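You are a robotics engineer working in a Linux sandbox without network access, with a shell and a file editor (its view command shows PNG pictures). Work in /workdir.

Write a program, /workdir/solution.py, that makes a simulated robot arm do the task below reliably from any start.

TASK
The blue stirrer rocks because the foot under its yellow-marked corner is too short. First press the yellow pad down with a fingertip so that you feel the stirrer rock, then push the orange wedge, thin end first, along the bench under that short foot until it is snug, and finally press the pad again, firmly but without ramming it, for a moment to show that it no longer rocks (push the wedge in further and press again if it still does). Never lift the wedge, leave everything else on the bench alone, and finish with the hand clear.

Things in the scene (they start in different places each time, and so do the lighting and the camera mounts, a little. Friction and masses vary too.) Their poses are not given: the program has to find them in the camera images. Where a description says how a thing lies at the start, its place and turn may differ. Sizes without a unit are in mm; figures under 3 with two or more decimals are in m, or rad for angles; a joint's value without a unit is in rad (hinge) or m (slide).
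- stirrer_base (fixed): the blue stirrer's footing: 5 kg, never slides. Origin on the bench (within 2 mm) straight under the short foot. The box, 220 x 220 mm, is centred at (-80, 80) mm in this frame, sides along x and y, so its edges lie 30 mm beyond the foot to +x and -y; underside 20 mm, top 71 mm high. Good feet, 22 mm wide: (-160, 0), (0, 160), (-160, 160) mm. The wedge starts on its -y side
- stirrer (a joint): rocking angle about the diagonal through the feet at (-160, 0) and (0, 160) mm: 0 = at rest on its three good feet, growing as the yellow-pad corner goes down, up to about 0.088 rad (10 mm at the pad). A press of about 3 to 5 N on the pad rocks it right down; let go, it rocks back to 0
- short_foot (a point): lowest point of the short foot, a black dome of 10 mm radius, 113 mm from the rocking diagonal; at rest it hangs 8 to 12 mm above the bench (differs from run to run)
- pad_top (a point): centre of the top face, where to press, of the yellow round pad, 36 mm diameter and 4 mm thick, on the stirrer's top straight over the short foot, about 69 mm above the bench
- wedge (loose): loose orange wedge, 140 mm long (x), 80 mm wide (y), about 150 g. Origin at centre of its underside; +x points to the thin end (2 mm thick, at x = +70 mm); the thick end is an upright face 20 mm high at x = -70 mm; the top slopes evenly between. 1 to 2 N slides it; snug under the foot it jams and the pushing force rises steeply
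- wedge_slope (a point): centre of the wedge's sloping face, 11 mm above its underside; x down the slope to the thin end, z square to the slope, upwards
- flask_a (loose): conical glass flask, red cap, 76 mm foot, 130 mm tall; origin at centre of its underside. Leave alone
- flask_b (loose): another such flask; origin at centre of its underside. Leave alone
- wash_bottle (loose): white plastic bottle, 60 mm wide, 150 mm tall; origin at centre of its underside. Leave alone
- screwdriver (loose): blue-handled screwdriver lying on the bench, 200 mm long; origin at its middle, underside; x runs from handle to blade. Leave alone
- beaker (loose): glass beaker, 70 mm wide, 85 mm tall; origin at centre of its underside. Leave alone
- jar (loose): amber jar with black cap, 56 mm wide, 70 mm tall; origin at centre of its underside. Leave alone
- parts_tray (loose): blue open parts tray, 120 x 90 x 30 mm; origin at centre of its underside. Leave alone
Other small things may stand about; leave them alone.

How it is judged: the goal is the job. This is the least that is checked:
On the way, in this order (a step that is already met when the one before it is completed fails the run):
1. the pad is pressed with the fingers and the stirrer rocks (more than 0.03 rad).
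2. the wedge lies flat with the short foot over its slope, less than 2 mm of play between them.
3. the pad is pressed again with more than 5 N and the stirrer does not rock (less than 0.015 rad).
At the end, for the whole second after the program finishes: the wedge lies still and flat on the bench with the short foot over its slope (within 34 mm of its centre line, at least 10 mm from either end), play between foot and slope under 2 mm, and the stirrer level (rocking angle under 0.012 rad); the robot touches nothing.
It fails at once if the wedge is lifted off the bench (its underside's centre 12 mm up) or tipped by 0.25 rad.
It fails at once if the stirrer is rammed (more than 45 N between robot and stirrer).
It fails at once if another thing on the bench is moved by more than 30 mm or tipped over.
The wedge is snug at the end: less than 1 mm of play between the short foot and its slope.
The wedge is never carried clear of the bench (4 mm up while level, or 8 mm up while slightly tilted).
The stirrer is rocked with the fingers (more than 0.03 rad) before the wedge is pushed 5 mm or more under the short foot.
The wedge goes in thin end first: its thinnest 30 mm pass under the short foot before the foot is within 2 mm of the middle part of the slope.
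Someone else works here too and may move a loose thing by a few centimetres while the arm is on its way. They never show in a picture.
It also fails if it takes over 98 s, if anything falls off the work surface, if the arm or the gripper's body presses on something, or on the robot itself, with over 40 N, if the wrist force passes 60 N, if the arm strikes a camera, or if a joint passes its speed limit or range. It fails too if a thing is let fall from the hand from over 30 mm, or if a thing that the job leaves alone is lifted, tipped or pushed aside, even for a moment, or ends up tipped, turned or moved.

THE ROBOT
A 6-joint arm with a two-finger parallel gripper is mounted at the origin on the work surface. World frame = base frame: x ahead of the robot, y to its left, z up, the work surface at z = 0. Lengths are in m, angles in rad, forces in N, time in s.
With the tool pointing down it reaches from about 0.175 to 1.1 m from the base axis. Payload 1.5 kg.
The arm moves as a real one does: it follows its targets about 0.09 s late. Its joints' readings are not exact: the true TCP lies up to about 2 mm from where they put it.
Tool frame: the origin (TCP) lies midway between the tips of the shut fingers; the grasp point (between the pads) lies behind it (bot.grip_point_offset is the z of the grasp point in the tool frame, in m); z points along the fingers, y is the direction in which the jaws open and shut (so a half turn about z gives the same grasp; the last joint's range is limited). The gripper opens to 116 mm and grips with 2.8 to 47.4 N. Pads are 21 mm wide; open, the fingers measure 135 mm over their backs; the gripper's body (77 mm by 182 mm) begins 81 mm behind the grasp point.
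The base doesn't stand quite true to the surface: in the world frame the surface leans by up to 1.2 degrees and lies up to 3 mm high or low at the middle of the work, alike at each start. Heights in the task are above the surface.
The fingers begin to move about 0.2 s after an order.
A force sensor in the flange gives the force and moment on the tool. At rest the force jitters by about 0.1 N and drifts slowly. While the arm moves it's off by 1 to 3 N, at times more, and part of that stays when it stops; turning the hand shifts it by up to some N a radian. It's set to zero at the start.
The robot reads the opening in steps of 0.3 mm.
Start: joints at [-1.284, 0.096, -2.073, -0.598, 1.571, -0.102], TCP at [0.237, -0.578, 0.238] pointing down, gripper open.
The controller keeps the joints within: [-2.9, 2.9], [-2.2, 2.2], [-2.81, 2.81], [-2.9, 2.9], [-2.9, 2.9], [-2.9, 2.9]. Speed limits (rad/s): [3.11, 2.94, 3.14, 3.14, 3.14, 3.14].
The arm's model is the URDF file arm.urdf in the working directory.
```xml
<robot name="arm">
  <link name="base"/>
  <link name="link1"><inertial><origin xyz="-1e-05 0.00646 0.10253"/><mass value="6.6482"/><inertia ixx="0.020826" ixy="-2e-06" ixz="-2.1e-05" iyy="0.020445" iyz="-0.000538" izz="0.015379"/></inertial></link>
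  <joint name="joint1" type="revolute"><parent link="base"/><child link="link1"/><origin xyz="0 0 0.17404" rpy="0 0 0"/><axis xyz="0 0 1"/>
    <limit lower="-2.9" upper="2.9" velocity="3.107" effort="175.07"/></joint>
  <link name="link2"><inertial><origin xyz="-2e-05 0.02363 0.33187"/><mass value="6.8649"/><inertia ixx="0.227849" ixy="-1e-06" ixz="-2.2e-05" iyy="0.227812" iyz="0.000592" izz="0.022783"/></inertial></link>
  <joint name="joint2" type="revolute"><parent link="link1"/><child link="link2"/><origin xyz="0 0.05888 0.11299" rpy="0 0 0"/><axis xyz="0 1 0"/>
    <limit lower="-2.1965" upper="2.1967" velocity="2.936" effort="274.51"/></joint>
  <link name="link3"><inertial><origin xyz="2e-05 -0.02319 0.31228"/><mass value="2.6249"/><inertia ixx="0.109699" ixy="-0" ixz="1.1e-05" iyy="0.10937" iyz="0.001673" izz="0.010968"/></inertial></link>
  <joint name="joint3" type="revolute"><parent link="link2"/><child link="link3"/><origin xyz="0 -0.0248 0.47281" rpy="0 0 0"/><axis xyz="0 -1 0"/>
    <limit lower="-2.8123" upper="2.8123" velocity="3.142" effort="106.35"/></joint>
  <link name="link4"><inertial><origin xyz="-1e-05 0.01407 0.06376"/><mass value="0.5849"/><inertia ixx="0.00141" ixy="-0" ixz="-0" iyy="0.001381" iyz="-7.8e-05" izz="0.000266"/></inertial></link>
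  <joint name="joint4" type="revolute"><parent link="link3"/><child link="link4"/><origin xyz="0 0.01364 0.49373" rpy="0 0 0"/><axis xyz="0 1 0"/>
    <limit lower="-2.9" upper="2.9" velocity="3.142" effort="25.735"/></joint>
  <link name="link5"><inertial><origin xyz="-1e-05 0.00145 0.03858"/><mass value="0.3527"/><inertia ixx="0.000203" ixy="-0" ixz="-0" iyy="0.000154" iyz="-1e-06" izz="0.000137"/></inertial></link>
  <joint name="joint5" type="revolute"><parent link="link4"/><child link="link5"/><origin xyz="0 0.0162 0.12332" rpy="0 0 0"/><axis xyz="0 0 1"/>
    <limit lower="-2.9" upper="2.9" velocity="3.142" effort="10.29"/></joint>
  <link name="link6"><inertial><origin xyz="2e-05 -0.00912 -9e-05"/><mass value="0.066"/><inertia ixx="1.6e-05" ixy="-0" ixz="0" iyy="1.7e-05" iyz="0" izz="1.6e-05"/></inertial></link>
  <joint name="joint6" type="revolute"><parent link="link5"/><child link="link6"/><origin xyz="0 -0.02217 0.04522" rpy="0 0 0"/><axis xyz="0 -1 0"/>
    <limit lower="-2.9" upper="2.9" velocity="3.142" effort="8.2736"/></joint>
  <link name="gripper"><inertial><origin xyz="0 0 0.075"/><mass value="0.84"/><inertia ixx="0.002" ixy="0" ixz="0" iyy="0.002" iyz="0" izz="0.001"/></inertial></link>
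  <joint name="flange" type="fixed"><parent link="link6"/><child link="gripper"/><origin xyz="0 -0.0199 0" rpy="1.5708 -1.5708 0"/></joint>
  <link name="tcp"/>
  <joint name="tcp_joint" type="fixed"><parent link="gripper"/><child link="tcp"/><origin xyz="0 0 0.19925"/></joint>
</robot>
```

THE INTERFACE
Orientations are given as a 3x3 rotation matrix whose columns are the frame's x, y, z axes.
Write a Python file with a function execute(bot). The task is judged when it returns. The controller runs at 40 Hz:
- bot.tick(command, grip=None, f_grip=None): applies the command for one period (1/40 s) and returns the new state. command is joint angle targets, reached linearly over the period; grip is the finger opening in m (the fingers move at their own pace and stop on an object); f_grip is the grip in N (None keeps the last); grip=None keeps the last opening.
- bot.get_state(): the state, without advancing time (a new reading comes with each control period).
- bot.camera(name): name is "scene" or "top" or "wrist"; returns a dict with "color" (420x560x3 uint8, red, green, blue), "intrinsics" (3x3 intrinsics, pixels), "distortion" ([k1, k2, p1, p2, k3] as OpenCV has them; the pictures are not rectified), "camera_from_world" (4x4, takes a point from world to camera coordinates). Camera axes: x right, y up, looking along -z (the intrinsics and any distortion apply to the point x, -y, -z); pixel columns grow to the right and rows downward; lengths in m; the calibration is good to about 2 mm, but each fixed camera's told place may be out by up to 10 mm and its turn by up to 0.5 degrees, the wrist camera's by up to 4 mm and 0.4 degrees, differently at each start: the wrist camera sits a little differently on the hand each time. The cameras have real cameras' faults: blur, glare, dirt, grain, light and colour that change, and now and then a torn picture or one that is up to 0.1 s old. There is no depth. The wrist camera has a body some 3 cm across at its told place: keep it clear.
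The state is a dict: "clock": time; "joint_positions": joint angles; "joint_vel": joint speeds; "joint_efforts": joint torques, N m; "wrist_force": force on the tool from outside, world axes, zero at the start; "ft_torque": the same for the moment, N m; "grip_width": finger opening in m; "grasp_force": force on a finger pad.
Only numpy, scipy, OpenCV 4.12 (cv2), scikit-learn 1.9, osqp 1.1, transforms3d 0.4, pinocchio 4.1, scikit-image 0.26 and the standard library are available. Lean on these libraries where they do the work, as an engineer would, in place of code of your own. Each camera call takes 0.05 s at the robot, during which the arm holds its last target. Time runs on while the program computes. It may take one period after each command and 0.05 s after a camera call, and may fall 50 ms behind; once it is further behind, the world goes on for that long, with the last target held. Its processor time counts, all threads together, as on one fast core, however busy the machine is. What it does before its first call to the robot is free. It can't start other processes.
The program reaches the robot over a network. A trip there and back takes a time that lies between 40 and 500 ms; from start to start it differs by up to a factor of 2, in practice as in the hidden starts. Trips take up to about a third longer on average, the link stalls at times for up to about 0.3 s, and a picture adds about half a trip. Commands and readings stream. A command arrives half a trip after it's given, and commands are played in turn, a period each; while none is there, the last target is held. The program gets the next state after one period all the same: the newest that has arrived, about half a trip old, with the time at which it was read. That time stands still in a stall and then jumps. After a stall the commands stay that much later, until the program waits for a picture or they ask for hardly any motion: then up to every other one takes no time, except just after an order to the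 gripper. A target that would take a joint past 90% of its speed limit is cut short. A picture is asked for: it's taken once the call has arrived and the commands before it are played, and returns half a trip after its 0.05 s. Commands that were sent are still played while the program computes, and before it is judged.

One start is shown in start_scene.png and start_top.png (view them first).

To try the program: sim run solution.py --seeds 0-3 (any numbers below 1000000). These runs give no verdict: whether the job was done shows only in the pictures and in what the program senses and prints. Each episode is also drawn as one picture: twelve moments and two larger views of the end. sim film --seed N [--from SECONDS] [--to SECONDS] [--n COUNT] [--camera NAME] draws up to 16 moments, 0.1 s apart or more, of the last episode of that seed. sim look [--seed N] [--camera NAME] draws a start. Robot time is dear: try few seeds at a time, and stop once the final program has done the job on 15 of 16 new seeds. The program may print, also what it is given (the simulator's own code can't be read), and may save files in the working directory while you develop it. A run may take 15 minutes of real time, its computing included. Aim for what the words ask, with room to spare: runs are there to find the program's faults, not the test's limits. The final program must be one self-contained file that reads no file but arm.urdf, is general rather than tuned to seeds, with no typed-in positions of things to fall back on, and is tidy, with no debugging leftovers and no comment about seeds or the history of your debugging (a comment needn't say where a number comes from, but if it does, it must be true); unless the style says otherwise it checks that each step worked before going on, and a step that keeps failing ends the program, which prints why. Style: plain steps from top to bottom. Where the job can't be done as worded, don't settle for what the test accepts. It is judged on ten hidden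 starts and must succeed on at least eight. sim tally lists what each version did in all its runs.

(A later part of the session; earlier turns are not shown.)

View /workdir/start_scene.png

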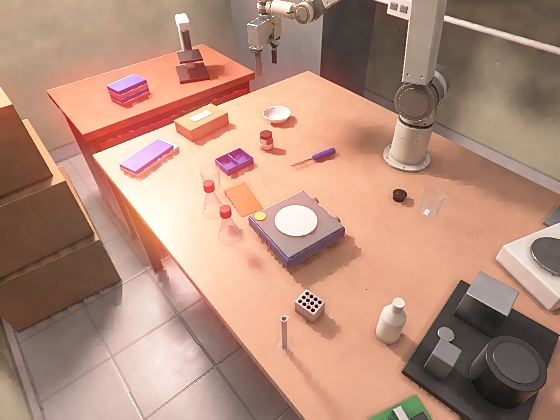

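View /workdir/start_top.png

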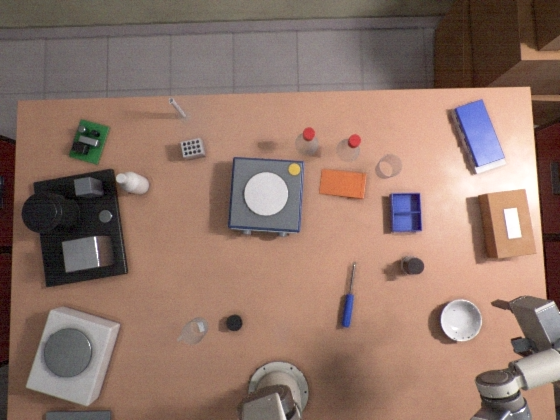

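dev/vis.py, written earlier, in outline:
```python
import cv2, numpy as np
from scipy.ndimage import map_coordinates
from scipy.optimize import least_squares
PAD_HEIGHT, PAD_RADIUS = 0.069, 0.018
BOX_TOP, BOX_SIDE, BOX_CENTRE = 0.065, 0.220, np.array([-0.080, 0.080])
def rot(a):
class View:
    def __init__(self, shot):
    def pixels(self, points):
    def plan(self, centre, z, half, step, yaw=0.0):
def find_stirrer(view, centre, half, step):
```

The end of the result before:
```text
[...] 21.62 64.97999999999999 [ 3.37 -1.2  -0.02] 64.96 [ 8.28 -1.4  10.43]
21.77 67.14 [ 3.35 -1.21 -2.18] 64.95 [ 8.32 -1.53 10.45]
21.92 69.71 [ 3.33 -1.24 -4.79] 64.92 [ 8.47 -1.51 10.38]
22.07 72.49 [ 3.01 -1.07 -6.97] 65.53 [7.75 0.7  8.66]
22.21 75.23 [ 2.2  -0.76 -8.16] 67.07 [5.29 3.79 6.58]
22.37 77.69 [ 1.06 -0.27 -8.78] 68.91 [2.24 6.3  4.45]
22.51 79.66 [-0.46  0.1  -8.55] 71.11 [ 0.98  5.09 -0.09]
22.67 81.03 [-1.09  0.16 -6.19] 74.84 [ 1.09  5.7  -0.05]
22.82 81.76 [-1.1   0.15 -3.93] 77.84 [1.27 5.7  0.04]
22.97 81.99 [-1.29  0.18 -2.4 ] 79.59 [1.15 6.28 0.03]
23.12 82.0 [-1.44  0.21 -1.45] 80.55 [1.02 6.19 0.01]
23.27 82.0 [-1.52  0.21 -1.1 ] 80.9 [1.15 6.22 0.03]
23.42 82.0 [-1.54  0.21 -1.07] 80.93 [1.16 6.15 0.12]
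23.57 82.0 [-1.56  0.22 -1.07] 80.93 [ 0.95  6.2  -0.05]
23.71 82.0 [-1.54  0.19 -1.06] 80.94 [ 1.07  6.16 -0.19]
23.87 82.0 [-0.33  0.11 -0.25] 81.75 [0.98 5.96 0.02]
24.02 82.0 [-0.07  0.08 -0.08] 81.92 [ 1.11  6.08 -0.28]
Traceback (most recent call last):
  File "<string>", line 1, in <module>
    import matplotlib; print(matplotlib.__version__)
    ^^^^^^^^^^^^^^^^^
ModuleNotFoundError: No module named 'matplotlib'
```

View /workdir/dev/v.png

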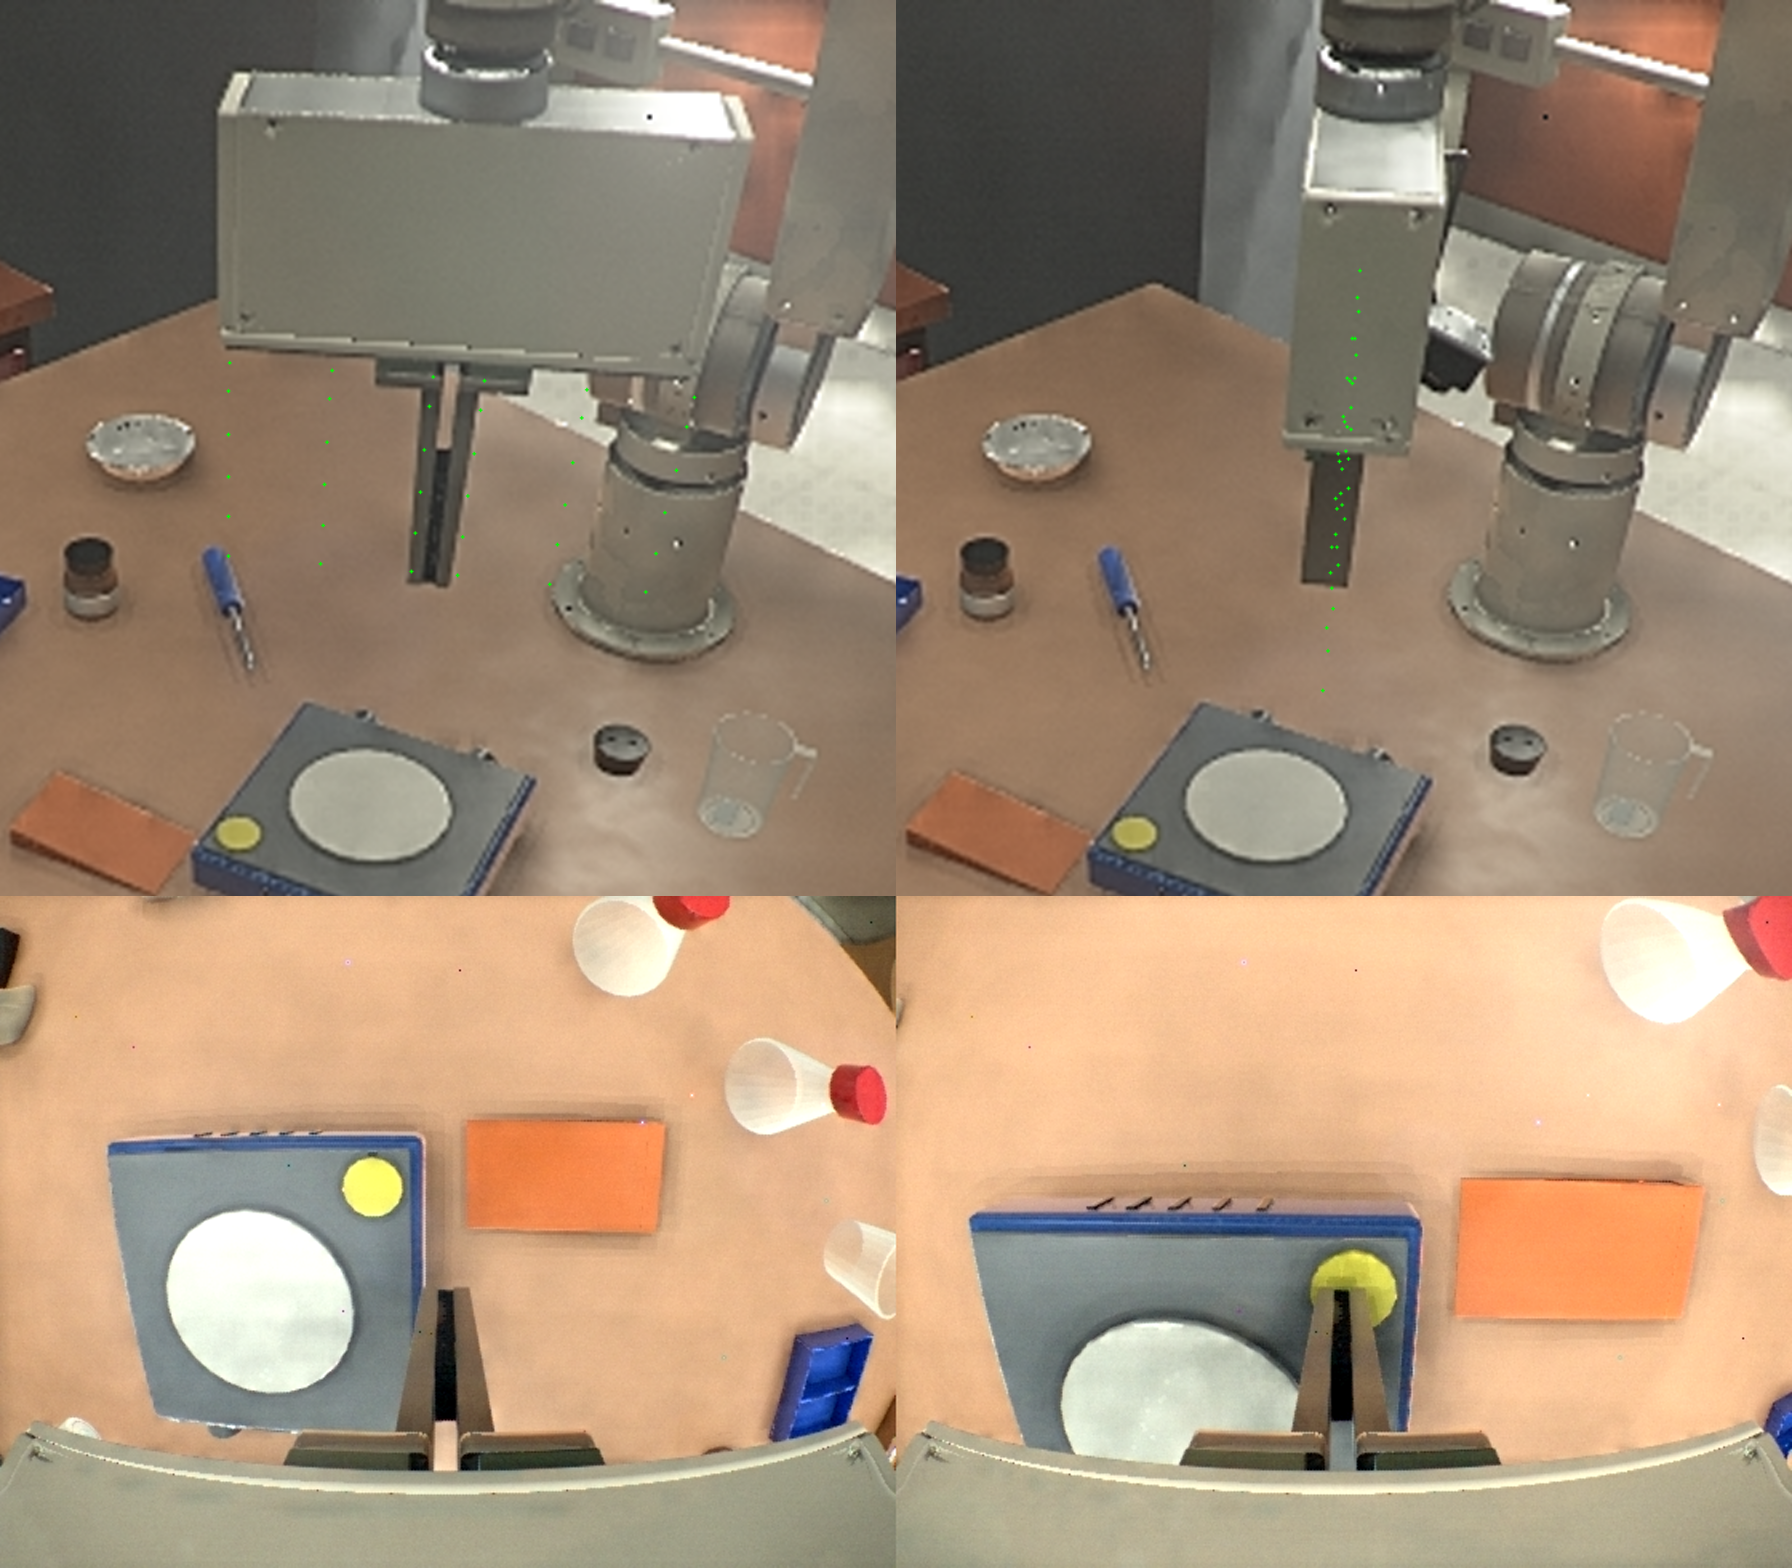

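```bash
cd /workdir; (for s in $(seq 60 199); do cp $(sim look --seed $s --camera top | awk '{print $2}') dev/looks/top_$s.png; done; rm pics/look_*)
cat > dev/vis2.py <<'E'
from vis import *
from skimage.feature import peak_local_max
WL,WW,WT,Wt=.14,.08,.02,.002
def orange(img):
    r,g,b=cv2.split(img); return (r-b)/(r+b+30)
def search_wedge(view,foot,yaw,bench=0):
    step=.0025
    best=(-9,)
    centre=foot+rot(yaw)@[0,-.14]
    for a in yaw+np.pi/2+np.radians(np.arange(-44,45,4)):
        img,A=view.plan(centre,bench+.011,.2,step,a)
        f=orange(img); f=np.maximum(f,np.median(f))
        inner=cv2.blur(f,(55,31)); outer=cv2.blur(f,(65,41))
        sc=(inner-outer)[32:-32,32:-32]
        _,v,_,loc=cv2.minMaxLoc(sc)
        if v>best[0]: best=(v,np.r_[A@[loc[0]+32,loc[1]+32,1],a])
    return best
def caps(view,centre,half,step,bench=0):
    img,A=view.plan(centre,bench+.125,half,step)
    r,g,b=cv2.split(img); red=(r-g-np.abs(g-b))/(r+30)
    s=cv2.GaussianBlur(red,(0,0),.008/step)-cv2.GaussianBlur(red,(0,0),.03/step)
    p=peak_local_max(s,min_distance=int(.04/step),num_peaks=3,exclude_border=False)
    return [(A@[c,r,1],s[r,c]) for r,c in p]
E
cat > dev/t2.py <<'E'
import sys,pickle,time; sys.path.insert(0,'dev')
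from vis2 import *
np.set_printoptions(precision=3,suppress=True,linewidth=200)
d=pickle.load(open('dev/probe0.pkl','rb'))
R=[]
for s in range(200):
    sh=dict(d['top']); sh['color']=cv2.imread(f'dev/looks/top_{s}.png')[...,::-1]; v=View(sh)
    f=find_stirrer(v,np.array([.55,0]),.6,.003)[0]; foot,yaw=f[1],f[2]
    sc,w=search_wedge(v,foot,yaw)
    loc=rot(w[2]).T@(foot-w[:2])
    c=caps(v,w[:2],.3,.003)
    cl=[]
    for p,k in c:
        if k<.08: continue
        q=rot(w[2]).T@(p-w[:2])+[.085,0]
        cl.append((np.linalg.norm(np.maximum(np.abs(q)-[.091,.0385],0))-.017,q,k))
    cl.sort(key=lambda x:x[0])
    R.append([s,f[3],f[4],np.degrees(yaw),sc,*loc,np.degrees(w[2]-yaw)-90,*(rot(yaw).T@(w[:2]-foot)),cl[0][0] if cl else 1])
    if cl and cl[0][0]<.035: print(s,cl[0],loc)
R=np.array(R); print('rim spot yaw score dist miss dyaw wx wy clear');print(np.percentile(R[:,1:],[0,1,5,50,95,99,100],axis=0))
d=pickle.load(open('dev/probe1.pkl','rb'))
for k in('top','w1','w2'):
    v=View(d[k]); f=find_stirrer(v,np.array([.58,0]),.2,.002)[0]; print(k,f[1],f[2],search_wedge(v,f[1],f[2]),caps(v,f[1],.3,.003))
cv2.imwrite('dev/v.png',cv2.resize(np.hstack([d['top']['color'],d['scene']['color']]),None,fx=1.7,fy=1.7,interpolation=cv2.INTER_CUBIC)[...,::-1])
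E
python3 dev/t2.py
```

View /workdir/dev/v.png

```text
0 (np.float64(0.031022321883100834), array([-0.136, -0.055]), np.float32(0.19658035)) [0.157 0.022]
1 (np.float64(0.010834361555937332), array([-0.074, -0.066]), np.float32(0.25694698)) [ 0.128 -0.005]
6 (np.float64(0.006918108858281508), array([-0.115, -0.042]), np.float32(0.31700185)) [0.168 0.012]
9 (np.float64(0.027489841430038638), array([ 0.012, -0.083]), np.float32(0.33630025)) [0.151 0.019]
15 (np.float64(-0.017), array([-0.073,  0.019]), np.float32(0.28974235)) [ 0.142 -0.022]
16 (np.float64(0.011787123408391671), array([-0.056, -0.067]), np.float32(0.32052433)) [ 0.147 -0.03 ]
22 (np.float64(0.03246381877499814), array([-0.14 ,  0.024]), np.float32(0.3069403)) [0.139 0.029]
37 (np.float64(0.009673763241648786), array([-0.118,  0.009]), np.float32(0.2496248)) [ 0.129 -0.009]
39 (np.float64(-0.0035243105030476896), array([-0.104,  0.032]), np.float32(0.17023733)) [0.141 0.018]
46 (np.float64(0.0009981679479213398), array([-0.044,  0.056]), np.float32(0.25931174)) [ 0.164 -0.018]
50 (np.float64(0.028546711288261375), array([0.137, 0.038]), np.float32(0.09566983)) [0.125 0.012]
55 (np.float64(0.002590281788994786), array([-0.1  , -0.056]), np.float32(0.29607332)) [0.136 0.019]
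57 (np.float64(-0.013717707350363179), array([-0.094, -0.018]), np.float32(0.21514411)) [ 0.132 -0.02 ]
60 (np.float64(0.0006250420476406754), array([-0.066, -0.056]), np.float32(0.336204)) [0.159 0.004]
62 (np.float64(-0.005004818884213141), array([-0.103,  0.029]), np.float32(0.33195227)) [0.147 0.022]
66 (np.float64(0.014566896562214368), array([-0.122,  0.045]), np.float32(0.32569772)) [0.137 0.023]
69 (np.float64(-0.016299265026729598), array([-0.092, -0.017]), np.float32(0.27356648)) [0.14  0.015]
73 (np.float64(-3.858545347681236e-05), array([-0.046,  0.055]), np.float32(0.25981143)) [ 0.122 -0.03 ]
75 (np.float64(-0.017), array([-0.078, -0.026]), np.float32(0.19970573)) [0.161 0.017]
76 (np.float64(0.033103974186939125), array([0.141, 0.038]), np.float32(0.09959824)) [ 0.116 -0.013]
80 (np.float64(0.031103318859716948), array([-0.076, -0.087]), np.float32(0.34101903)) [ 0.142 -0.015]
84 (np.float64(0.027207658144959145), array([-0.06 , -0.083]), np.float32(0.32559025)) [0.122 0.015]
86 (np.float64(0.015334564641471843), array([-0.106, -0.067]), np.float32(0.30493397)) [0.13 0.02]
92 (np.float64(-0.01290087299744902), array([-0.051, -0.043]), np.float32(0.16924061)) [0.111 0.018]
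93 (np.float64(-0.007500000000000076), array([-0.083,  0.048]), np.float32(0.2338346)) [ 0.145 -0.025]
95 (np.float64(-0.008013798146338624), array([-0.1  ,  0.009]), np.float32(0.20314693)) [ 0.135 -0.005]
97 (np.float64(-0.01676537180435969), array([-0.09 ,  0.039]), np.float32(0.17447448)) [0.119 0.016]
99 (np.float64(0.02200218579388495), array([-0.13 , -0.023]), np.float32(0.24001439)) [0.145 0.01 ]
101 (np.float64(0.03156210809688947), array([-0.066, -0.087]), np.float32(0.16584963)) [0.127 0.03 ]
102 (np.float64(-0.017), array([-0.045,  0.008]), np.float32(0.134823)) [0.147 0.002]
105 (np.float64(0.0078046176419284685), array([-0.116, -0.019]), np.float32(0.3692955)) [ 0.135 -0.022]
112 (np.float64(0.026458237664888792), array([0.134, 0.031]), np.float32(0.09527591)) [ 0.115 -0.002]
120 (np.float64(-0.017), array([-0.05 ,  0.016]), np.float32(0.32465988)) [0.142 0.003]
122 (np.float64(-0.0005159255975905608), array([-0.045, -0.055]), np.float32(0.1887961)) [0.156 0.003]
126 (np.float64(0.034175500828563195), array([-0.081, -0.09 ]), np.float32(0.29588005)) [ 0.114 -0.026]
128 (np.float64(0.014445000755736619), array([-0.087, -0.07 ]), np.float32(0.32676023)) [0.111 0.009]
132 (np.float64(0.016621421316756875), array([-0.043, -0.072]), np.float32(0.3395695)) [0.159 0.004]
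134 (np.float64(-0.017), array([-0.049,  0.011]), np.float32(0.2104066)) [0.125 0.017]
135 (np.float64(0.01676895285348364), array([-0.053,  0.072]), np.float32(0.35047182)) [ 0.123 -0.022]
137 (np.float64(-0.017), array([-0.053, -0.009]), np.float32(0.2806533)) [0.137 0.   ]
140 (np.float64(-0.017), array([-0.062,  0.03 ]), np.float32(0.33505005)) [0.145 0.005]
142 (np.float64(0.010773066843140923), array([-0.063,  0.066]), np.float32(0.2642609)) [0.157 0.028]
144 (np.float64(0.00027239216577569503), array([-0.067, -0.056]), np.float32(0.3160733)) [ 0.125 -0.03 ]
146 (np.float64(-0.017), array([-0.08 , -0.038]), np.float32(0.22606081)) [ 0.16  -0.023]
148 (np.float64(-0.017), array([-0.075, -0.025]), np.float32(0.2178723)) [0.132 0.028]
154 (np.float64(0.02584721018772338), array([-0.068, -0.081]), np.float32(0.26190045)) [ 0.164 -0.023]
155 (np.float64(-0.013954270519887041), array([-0.066,  0.042]), np.float32(0.30752462)) [0.124 0.017]
158 (np.float64(-0.00961961440276004), array([-0.098, -0.04 ]), np.float32(0.29810178)) [0.154 0.027]
162 (np.float64(-0.010684344729739233), array([-0.066,  0.045]), np.float32(0.30306128)) [0.11  0.008]
163 (np.float64(0.00031821805210079795), array([-0.087, -0.056]), np.float32(0.34991094)) [0.124 0.001]
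168 (np.float64(-0.017), array([ 0.05 , -0.011]), np.float32(0.09699458)) [ 0.143 -0.007]
170 (np.float64(0.02509302040120511), array([-0.042,  0.081]), np.float32(0.29707143)) [0.121 0.031]
176 (np.float64(1.4864912845011236e-05), array([-0.058, -0.056]), np.float32(0.29898694)) [ 0.157 -0.005]
187 (np.float64(-0.017), array([-0.053,  0.012]), np.float32(0.20405984)) [0.162 0.005]
190 (np.float64(-0.017), array([-0.068, -0.022]), np.float32(0.33167022)) [0.146 0.018]
193 (np.float64(0.00039504250515051686), array([-0.108,  0.035]), np.float32(0.16537674)) [0.112 0.003]
197 (np.float64(-0.017), array([-0.081, -0.011]), np.float32(0.2764843)) [0.129 0.021]
rim spot yaw score dist miss dyaw wx wy clear
[[  0.081  37.473 -40.      0.016   0.11   -0.033 -12.     -0.053  -0.173  -0.017]
 [  0.113  48.803 -33.04    0.023   0.11   -0.03   -8.04   -0.047  -0.168  -0.017]
 [  0.141  61.029 -27.1     0.045   0.114  -0.027  -8.     -0.041  -0.163  -0.017]
 [  0.187  80.284  -2.      0.058   0.141   0.003   0.      0.002  -0.141   0.063]
 [  0.249  98.505  26.      0.07    0.164   0.028   8.      0.038  -0.112   0.148]
 [  0.266 104.622  34.03    0.073   0.168   0.031   8.      0.045  -0.108   0.174]
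 [  0.275 109.318  40.      0.083   0.173   0.033   8.      0.047  -0.108   0.18 ]]
top [0.579 0.029] 0.3665191429188092 (0.04479388892650604, array([ 0.624, -0.093,  1.937])) [(array([ 0.75 , -0.217]), np.float32(0.25709254)), (array([ 0.792, -0.07 ]), np.float32(0.22601265)), (array([ 0.279, -0.271]), np.float32(0.15529147))]
w1 [0.582 0.018] 0.3665191429188092 (0.07430478930473328, array([ 0.626, -0.104,  1.937])) [(array([ 0.753, -0.228]), np.float32(0.4094987)), (array([ 0.795, -0.081]), np.float32(0.3598106)), (array([ 0.561, -0.255]), np.float32(0.13591784))]
w2 [0.588 0.018] 0.4014257279586958 (0.05248463153839111, array([ 0.626, -0.101,  1.902])) [(array([ 0.573, -0.282]), np.float32(0.5392133)), (array([ 0.636, -0.27 ]), np.float32(0.49629414)), (array([0.888, 0.099]), np.float32(0.3090906))]
```

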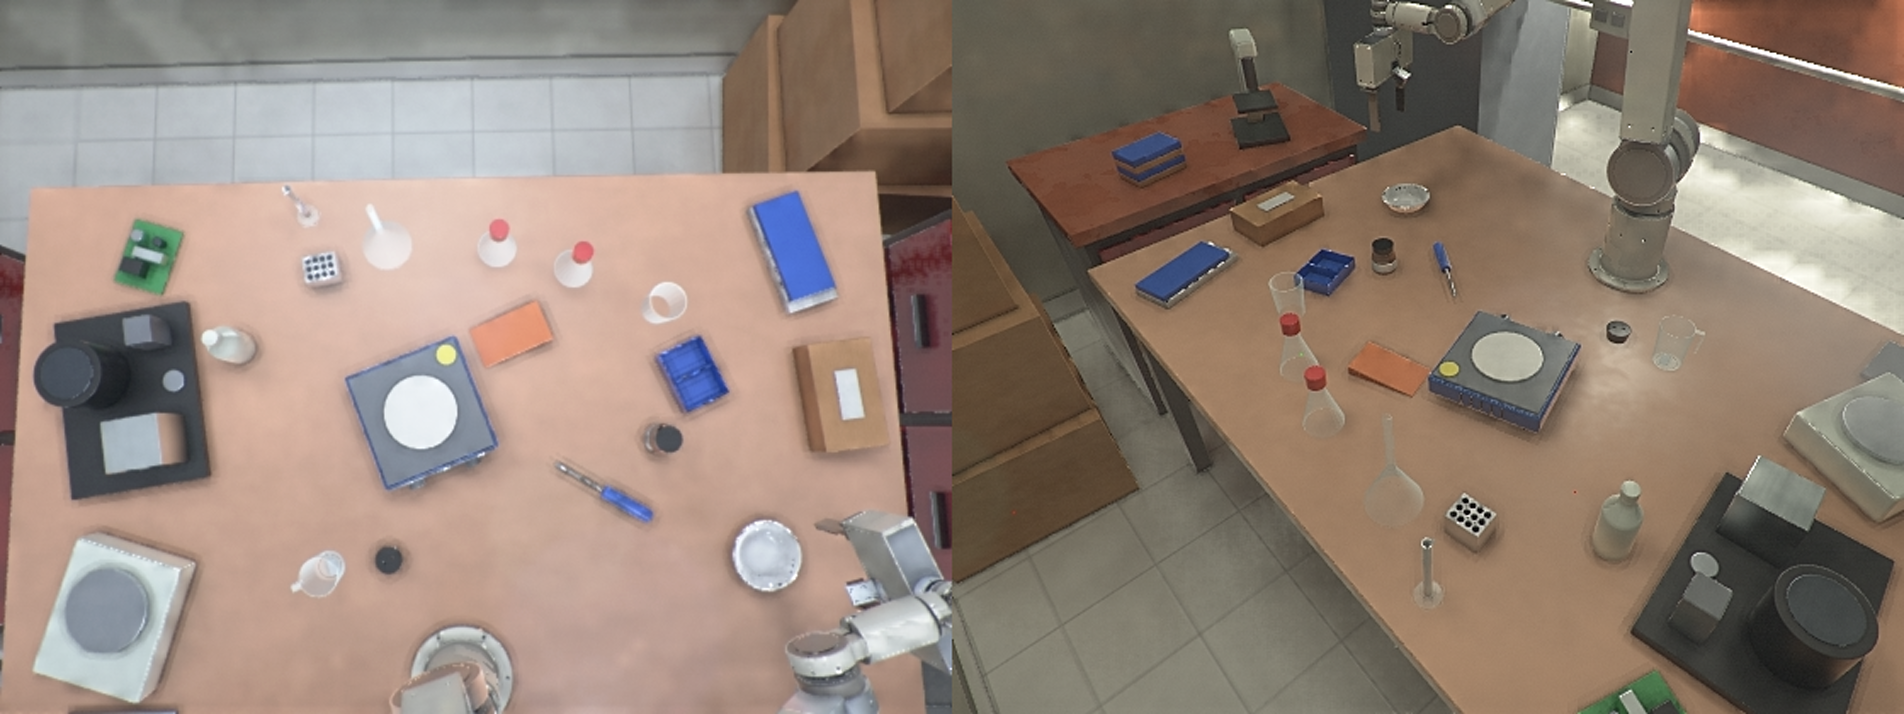

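```bash
cd /workdir; sed -i 's|red=(r-g-np.abs(g-b))/(r+30)|red=(r-np.maximum(g,b)-np.abs(g-b))/(r+30); red=np.maximum(red,np.median(red))|' dev/vis2.py
cat > dev/t2.py <<'E'
import sys,pickle,time; sys.path.insert(0,'dev')
from vis2 import *
np.set_printoptions(precision=3,suppress=True,linewidth=200)
d=pickle.load(open('dev/probe0.pkl','rb'))
R=[];ims=[];K=[]
for s in range(200):
    sh=dict(d['top']); sh['color']=cv2.imread(f'dev/looks/top_{s}.png')[...,::-1]; v=View(sh)
    f=find_stirrer(v,np.array([.55,0]),.6,.003)[0]; foot,yaw=f[1],f[2]
    sc,w=search_wedge(v,foot,yaw)
    loc=rot(w[2]).T@(foot-w[:2])
    c=caps(v,np.array([.7,-.1]),.3,.003); K.append([k for p,k in c]+[0]*(3-len(c)))
    cl=[]
    for p,k in c:
        if k<.06: continue
        q=rot(w[2]).T@(p-w[:2])+[.085,0]
        cl.append((np.linalg.norm(np.maximum(np.abs(q)-[.091,.0385],0))-.017,q,k))
    cl.sort(key=lambda x:x[0])
    if cl and cl[0][0]<.03:
        print(s,round(cl[0][0],3),cl[0][1:],loc); im=sh['color'][90:290,220:460,::-1].copy(); cv2.putText(im,str(s),(3,15),0,.5,(0,0,0)); ims.append(im)
print(np.percentile(K,[0,1,5,50,95,99,100],axis=0))
ims+=[ims[0]*0]*(-len(ims)%6)
cv2.imwrite('dev/v.png',np.vstack([np.hstack(ims[i:i+6]) for i in range(0,len(ims),6)]))
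d=pickle.load(open('dev/probe1.pkl','rb'))
def ray(k,u):
    v=View(d[k]); x=cv2.undistortPoints(np.array([[u]],float)/1.7,v.K,v.dist)[0,0]; r=v.P[:,:3].T@[*x,1]; return v.eye,r/np.linalg.norm(r)
for nm,a,b in(('funnel',(371,208),(1387-952,416)),('cyl',(287,189),(1428-952,543)),('cap',(499,228),(1315-952,371))):
    A=0;B=0
    for e,r in(ray('top',a),ray('scene',b)): M=np.eye(3)-np.outer(r,r);A=A+M;B=B+M@e
    print(nm,np.linalg.solve(A,B))
E
python3 dev/t2.py
```

View /workdir/dev/v.png

```text
1 0.012 (array([-0.073, -0.068]), np.float32(0.2326424)) [ 0.128 -0.005]
4 0.015 (array([-0.123,  0.003]), np.float32(0.102759525)) [ 0.145 -0.007]
9 0.025 (array([ 0.013, -0.081]), np.float32(0.31431282)) [0.151 0.019]
15 -0.017 (array([0.05 , 0.035]), np.float32(0.06984745)) [ 0.142 -0.022]
16 0.011 (array([-0.057, -0.066]), np.float32(0.31264612)) [ 0.147 -0.03 ]
19 -0.017 (array([ 0.035, -0.009]), np.float32(0.064343676)) [0.125 0.01 ]
27 0.027 (array([0.135, 0.031]), np.float32(0.06502119)) [0.162 0.018]
37 0.015 (array([-0.123,  0.005]), np.float32(0.1318107)) [ 0.129 -0.009]
39 -0.017 (array([ 0.049, -0.001]), np.float32(0.063972116)) [0.141 0.018]
42 -0.016 (array([0.052, 0.039]), np.float32(0.061008364)) [0.115 0.027]
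44 -0.017 (array([0.04, 0.03]), np.float32(0.06240998)) [0.117 0.018]
45 -0.017 (array([ 0.041, -0.013]), np.float32(0.07072614)) [0.143 0.013]
47 0.026 (array([ 0.134, -0.017]), np.float32(0.06626428)) [ 0.169 -0.008]
50 -0.017 (array([0.034, 0.036]), np.float32(0.062386215)) [0.125 0.012]
51 0.018 (array([ 0.126, -0.004]), np.float32(0.06988913)) [ 0.154 -0.011]
55 0.004 (array([-0.102, -0.057]), np.float32(0.28938824)) [0.136 0.019]
57 -0.017 (array([0.048, 0.031]), np.float32(0.08249091)) [ 0.132 -0.02 ]
60 0.003 (array([-0.069, -0.058]), np.float32(0.33285072)) [0.159 0.004]
62 -0.005 (array([-0.103,  0.028]), np.float32(0.3278303)) [0.147 0.022]
66 0.016 (array([-0.124,  0.043]), np.float32(0.31650552)) [0.137 0.023]
68 -0.017 (array([0.047, 0.028]), np.float32(0.06539559)) [0.173 0.005]
69 -0.017 (array([0.045, 0.022]), np.float32(0.075304195)) [0.14  0.015]
70 0.024 (array([ 0.132, -0.009]), np.float32(0.061622277)) [ 0.151 -0.002]
79 0.025 (array([ 0.133, -0.006]), np.float32(0.07596952)) [ 0.115 -0.02 ]
80 0.029 (array([-0.074, -0.085]), np.float32(0.3396475)) [ 0.142 -0.015]
84 0.028 (array([-0.059, -0.083]), np.float32(0.32091838)) [0.122 0.015]
85 0.029 (array([ 0.137, -0.013]), np.float32(0.07037826)) [0.16  0.017]
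86 0.016 (array([-0.106, -0.068]), np.float32(0.3014509)) [0.13 0.02]
87 0.028 (array([0.136, 0.031]), np.float32(0.07922925)) [ 0.132 -0.02 ]
89 -0.017 (array([ 0.042, -0.015]), np.float32(0.061413422)) [0.14  0.027]
92 -0.011 (array([-0.056, -0.044]), np.float32(0.10826568)) [0.111 0.018]
93 -0.017 (array([ 0.049, -0.007]), np.float32(0.06836006)) [ 0.145 -0.025]
95 -0.012 (array([0.043, 0.043]), np.float32(0.063010365)) [ 0.135 -0.005]
96 0.023 (array([ 0.131, -0.011]), np.float32(0.06061703)) [0.139 0.009]
97 -0.017 (array([-0.09 ,  0.037]), np.float32(0.16300365)) [0.119 0.016]
99 0.022 (array([-0.13 , -0.021]), np.float32(0.20729613)) [0.145 0.01 ]
105 0.007 (array([-0.115, -0.018]), np.float32(0.37063763)) [ 0.135 -0.022]
111 0.025 (array([ 0.133, -0.013]), np.float32(0.064382985)) [ 0.152 -0.018]
113 0.029 (array([ 0.137, -0.008]), np.float32(0.06349802)) [0.135 0.03 ]
115 -0.017 (array([0.045, 0.02 ]), np.float32(0.07070041)) [ 0.11 -0.02]
120 -0.017 (array([-0.05 ,  0.015]), np.float32(0.3192097)) [0.142 0.003]
121 -0.013 (array([0.038, 0.042]), np.float32(0.07003304)) [0.142 0.018]
123 0.025 (array([0.133, 0.026]), np.float32(0.07340315)) [0.115 0.015]
128 0.016 (array([-0.088, -0.072]), np.float32(0.32102555)) [0.111 0.009]
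132 0.017 (array([-0.043, -0.073]), np.float32(0.33733833)) [0.159 0.004]
134 -0.017 (array([ 0.054, -0.004]), np.float32(0.06813067)) [0.125 0.017]
135 -0.017 (array([ 0.058, -0.004]), np.float32(0.069408804)) [ 0.123 -0.022]
137 -0.017 (array([-0.053, -0.009]), np.float32(0.2718568)) [0.137 0.   ]
138 -0.017 (array([0.048, 0.023]), np.float32(0.06528245)) [0.157 0.01 ]
140 -0.017 (array([-0.063,  0.032]), np.float32(0.3355676)) [0.145 0.005]
144 -0.0 (array([-0.067, -0.055]), np.float32(0.31165388)) [ 0.125 -0.03 ]
148 0.026 (array([-0.055, -0.082]), np.float32(0.080421016)) [0.132 0.028]
150 -0.017 (array([ 0.041, -0.003]), np.float32(0.07535304)) [0.149 0.011]
153 -0.017 (array([0.049, 0.025]), np.float32(0.077797145)) [0.127 0.027]
155 -0.015 (array([-0.066,  0.041]), np.float32(0.2957366)) [0.124 0.017]
157 -0.017 (array([ 0.03, -0.01]), np.float32(0.06800512)) [0.127 0.02 ]
158 -0.009 (array([-0.099, -0.041]), np.float32(0.29257882)) [0.154 0.027]
163 0.0 (array([-0.086, -0.056]), np.float32(0.3341704)) [0.124 0.001]
166 0.021 (array([0.129, 0.031]), np.float32(0.0690998)) [0.165 0.013]
168 -0.017 (array([ 0.047, -0.011]), np.float32(0.09541316)) [ 0.143 -0.007]
170 0.023 (array([-0.041,  0.078]), np.float32(0.29616183)) [0.121 0.031]
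174 -0.017 (array([0.052, 0.028]), np.float32(0.07514103)) [0.116 0.002]
175 -0.017 (array([0.038, 0.02 ]), np.float32(0.06782478)) [ 0.115 -0.01 ]
176 -0.001 (array([-0.058, -0.054]), np.float32(0.28199416)) [ 0.157 -0.005]
179 -0.017 (array([0.038, 0.029]), np.float32(0.07157831)) [ 0.151 -0.018]
180 -0.017 (array([ 0.038, -0.002]), np.float32(0.07386254)) [ 0.119 -0.001]
190 -0.017 (array([-0.071, -0.02 ]), np.float32(0.32268935)) [0.146 0.018]
197 -0.017 (array([-0.082, -0.01 ]), np.float32(0.2662938)) [0.129 0.021]
[[0.081 0.078 0.023]
 [0.203 0.124 0.026]
 [0.251 0.187 0.033]
 [0.321 0.308 0.056]
 [0.353 0.342 0.096]
 [0.37  0.354 0.132]
 [0.394 0.356 0.174]]
funnel [0.811 0.137 0.207]
cyl [0.873 0.295 0.143]
cap [ 0.799 -0.076  0.126]
```

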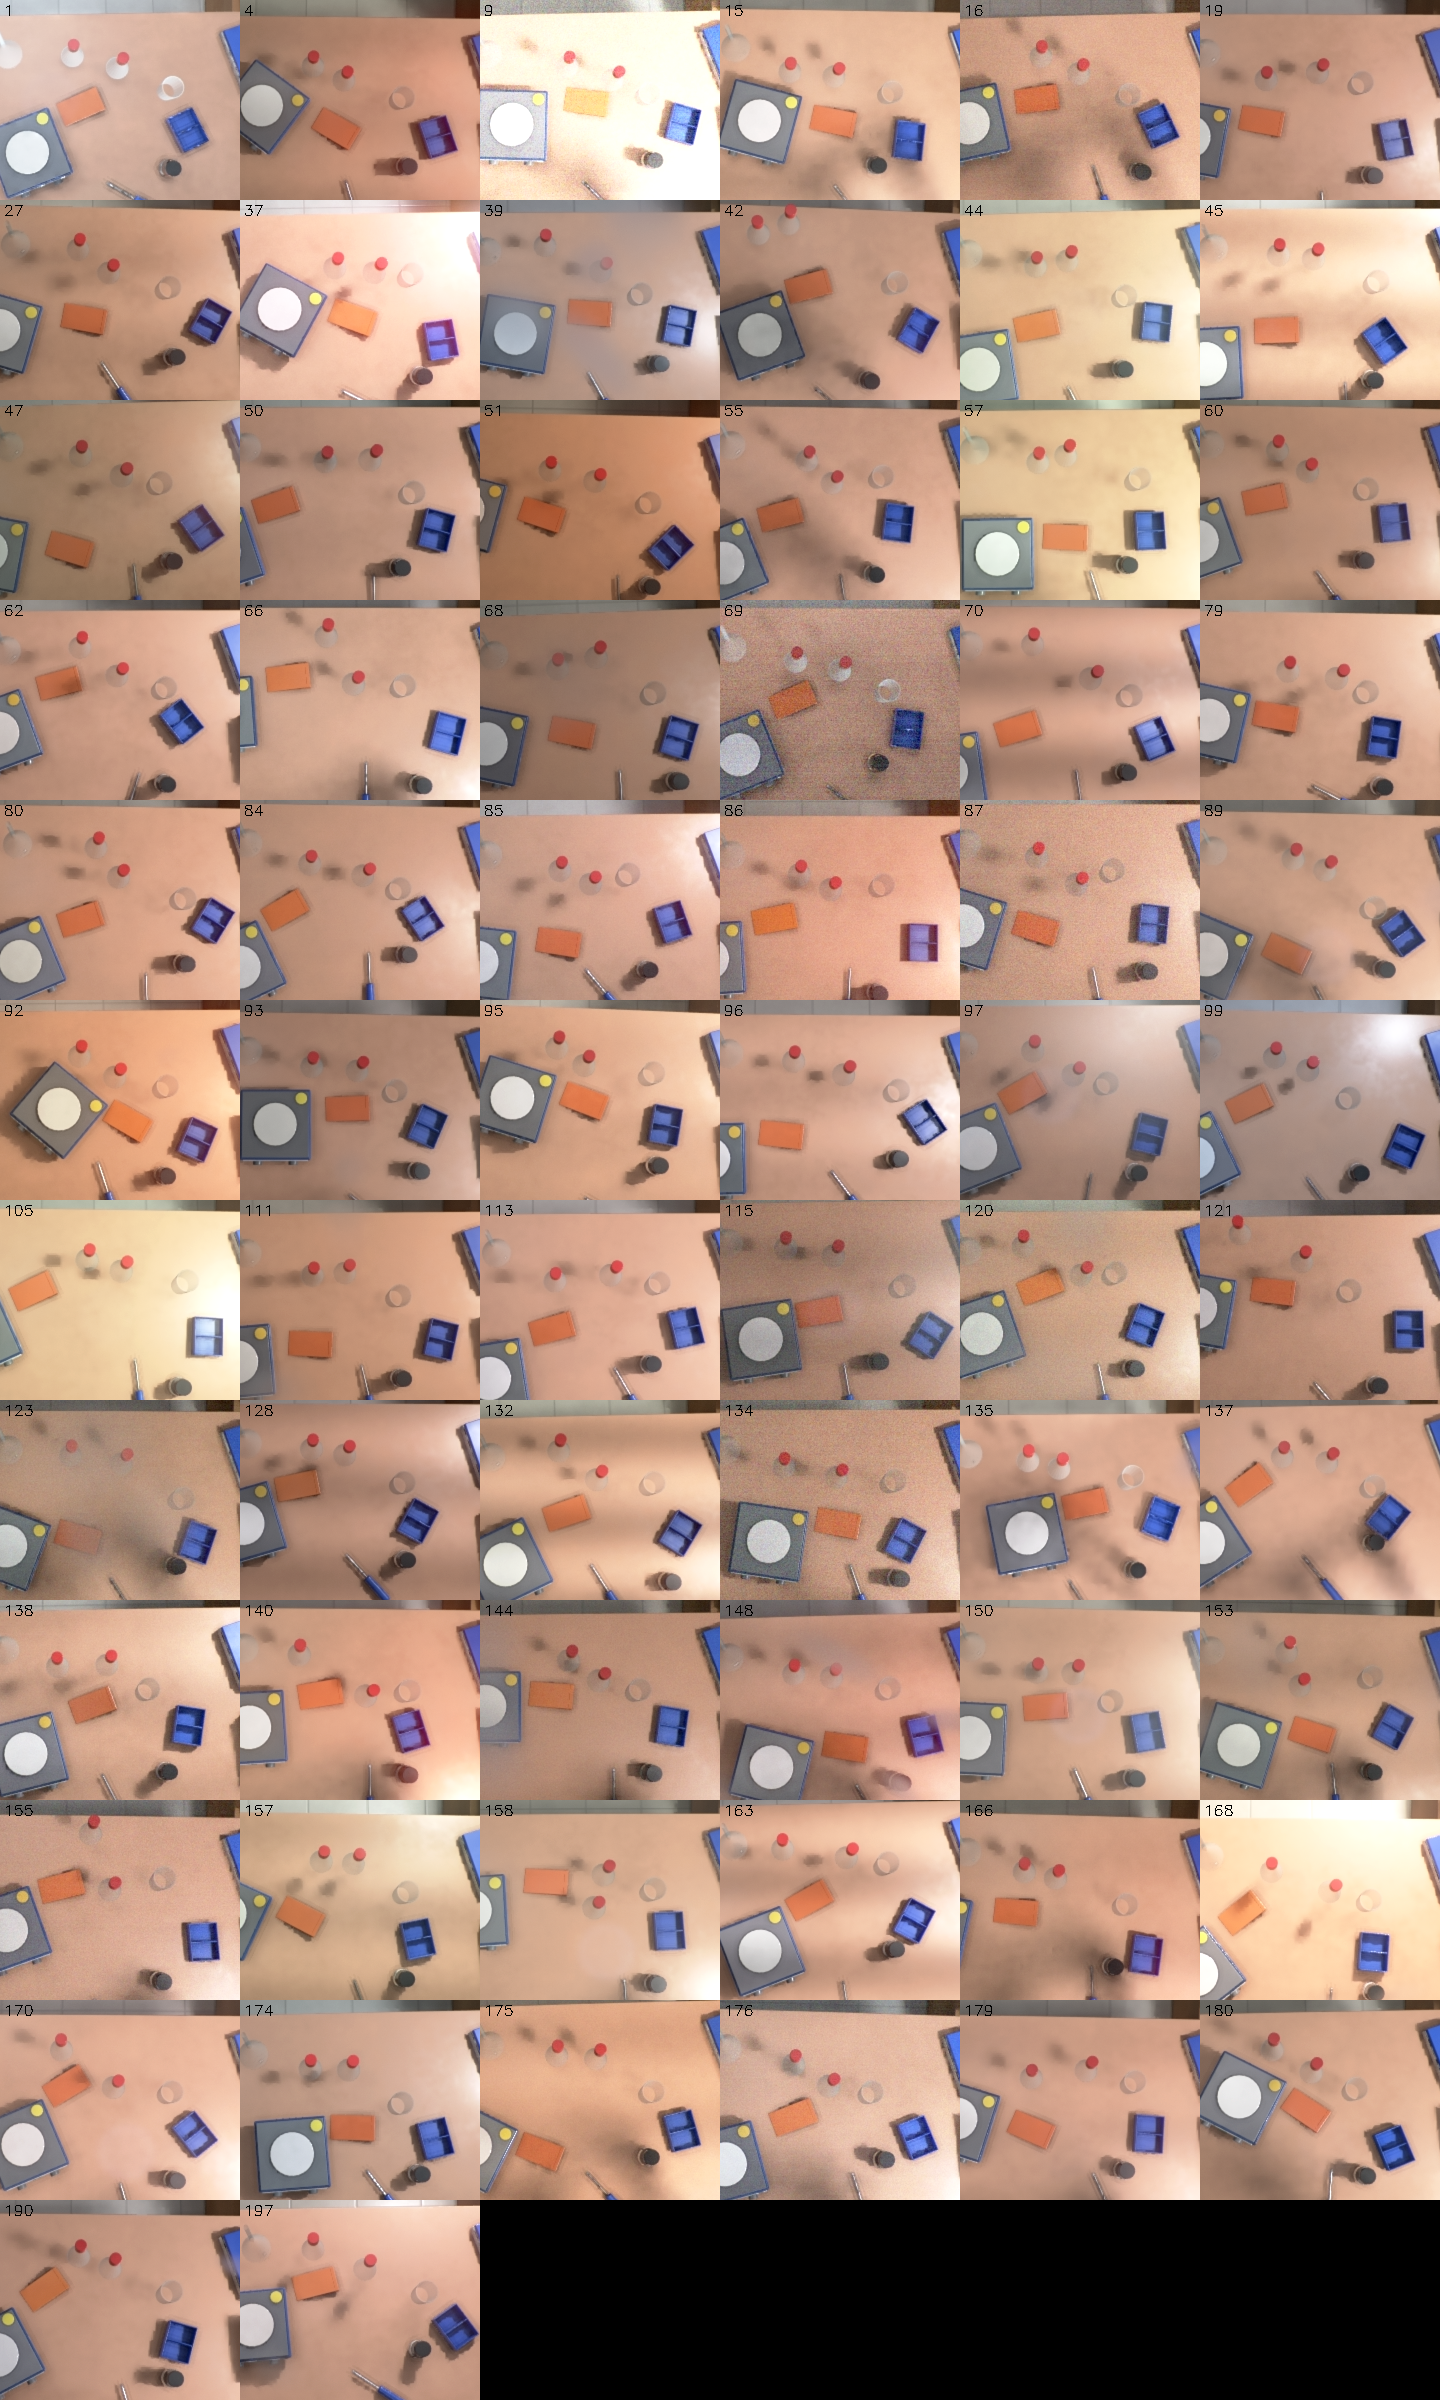

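```bash
cd /workdir; cat > dev/t3.py <<'E'
import sys,pickle,time; sys.path.insert(0,'dev')
from vis2 import *
import pinocchio as pin
np.set_printoptions(precision=3,suppress=True,linewidth=200)
d=pickle.load(open('dev/probe0.pkl','rb'))
S=[]
for s in range(200):
    sh=dict(d['top']); sh['color']=cv2.imread(f'dev/looks/top_{s}.png')[...,::-1]; v=View(sh)
    f=find_stirrer(v,np.array([.55,0]),.6,.003)[0]; foot,yaw=f[1],f[2]
    sc,w=search_wedge(v,foot,yaw)
    c=[p for p,k in caps(v,np.array([.7,-.1]),.3,.003)[:2]]
    S.append((foot,yaw,w,c))
pickle.dump(S,open('dev/starts.pkl','wb'))
F=np.array([.82,.135])
for tau in(-90,-45,0,45,90):
    out=[]
    for foot,yaw,w,c in S:
        b=w[:2]-.085*rot(w[2])[:,0]; h=(foot-b)/np.linalg.norm(foot-b); R=rot(np.arctan2(h[1],h[0])+np.radians(tau))
        m=9
        for p in np.linspace(b,foot-.075*h,8):
            q=R.T@(F-p); m=min(m,np.linalg.norm(q-[.081,0])-.02,np.linalg.norm(np.maximum(np.abs(q)-[.0385,.091],0)))
        out.append(m)
    o=np.argsort(out)[:10]; print(tau,o,np.array(out)[o])
d1=pickle.load(open('dev/probe1.pkl','rb'))
m=pin.buildModelFromUrdf('arm.urdf');D=m.createData();f=m.getFrameId('tcp')
pin.framesForwardKinematics(m,D,d['s']['joint_positions']);T=D.oMf[f].homogeneous
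print(np.linalg.inv(T)@np.linalg.inv(d['wrist_shut']['camera_from_world']))
print(d1['w2']['intrinsics'],d1['w2']['distortion'],d1['w2']['camera_from_world'], np.linalg.inv(d1['w2']['camera_from_world'])[:3,3])
L=d1['log']; i=np.argmax(L[:,0]>12.5)-1; print(L[i-1:i+3,:7])
T1=np.eye(4); T1[:3,:3]=pin.rpy.rpyToMatrix(np.pi,0,0.3665191429188092); T1[:3,3]=L[i+1,4:7]
print(np.linalg.inv(T1)@np.linalg.inv(d1['w2']['camera_from_world']))
ims=[]
for sh,TT in((d['wrist_shut'],T),(d1['w2'],T1)):
    v=View(sh); im=cv2.resize(sh['color'][220:340,220:340],None,fx=7,fy=7,interpolation=cv2.INTER_CUBIC)
    for p in([.0105,0,0],[.0105,.0075,0],[.0105,-.0075,0],[.0105,0,-.02],[.0105,0,-.04]):
        u=(v.pixels((TT@[*p,1])[None,:3])[0]-220+.5)*7; cv2.circle(im,tuple(u.astype(int)),3,(0,255,0),-1)
    ims.append(im)
cv2.imwrite('dev/v.png',np.hstack(ims)[...,::-1])
E
python3 dev/t3.py
```

View /workdir/dev/v.png

```text
-90 [ 12 105  66 112 100 137  62 158  53  41] [0.038 0.05  0.052 0.07  0.07  0.078 0.088 0.088 0.088 0.09 ]
-45 [ 66  12 105 158  23 112 128 137  76 100] [0.049 0.056 0.063 0.067 0.073 0.075 0.091 0.091 0.092 0.092]
0 [ 66  12 105 100 112 158  41  62 137  76] [0.039 0.042 0.06  0.078 0.082 0.083 0.084 0.086 0.088 0.089]
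45 [ 66  12 105 112 158 100  23  41  62 137] [0.039 0.042 0.06  0.07  0.077 0.077 0.083 0.084 0.086 0.087]
90 [112  66 158  23  12 144 105 121  51 199] [0.07  0.087 0.088 0.09  0.094 0.112 0.113 0.114 0.115 0.117]
[[ 0.001  0.963  0.271  0.081]
 [ 1.    -0.002  0.    -0.003]
 [ 0.001  0.271 -0.963 -0.178]
 [ 0.     0.     0.     1.   ]]
[[309.243   0.    279.5  ]
 [  0.    310.433 209.5  ]
 [  0.      0.      1.   ]] [-0.2   0.02  0.    0.    0.  ] [[ 0.36  -0.933 -0.001 -0.188]
 [ 0.898  0.347 -0.272 -0.535]
 [ 0.254  0.097  0.962 -0.421]
 [ 0.     0.     0.     1.   ]] [0.655 0.05  0.259]
[[12.4    0.582  0.018  0.082  0.581  0.018  0.081]
 [12.425  0.582  0.018  0.082  0.581  0.018  0.081]
 [12.917  0.582  0.018  0.082  0.581  0.018  0.081]
 [12.942  0.582  0.018  0.082  0.581  0.018  0.081]]
[[ 0.001  0.962  0.272  0.081]
 [ 1.    -0.002  0.001 -0.003]
 [ 0.001  0.272 -0.962 -0.178]
 [ 0.     0.     0.     1.   ]]
```

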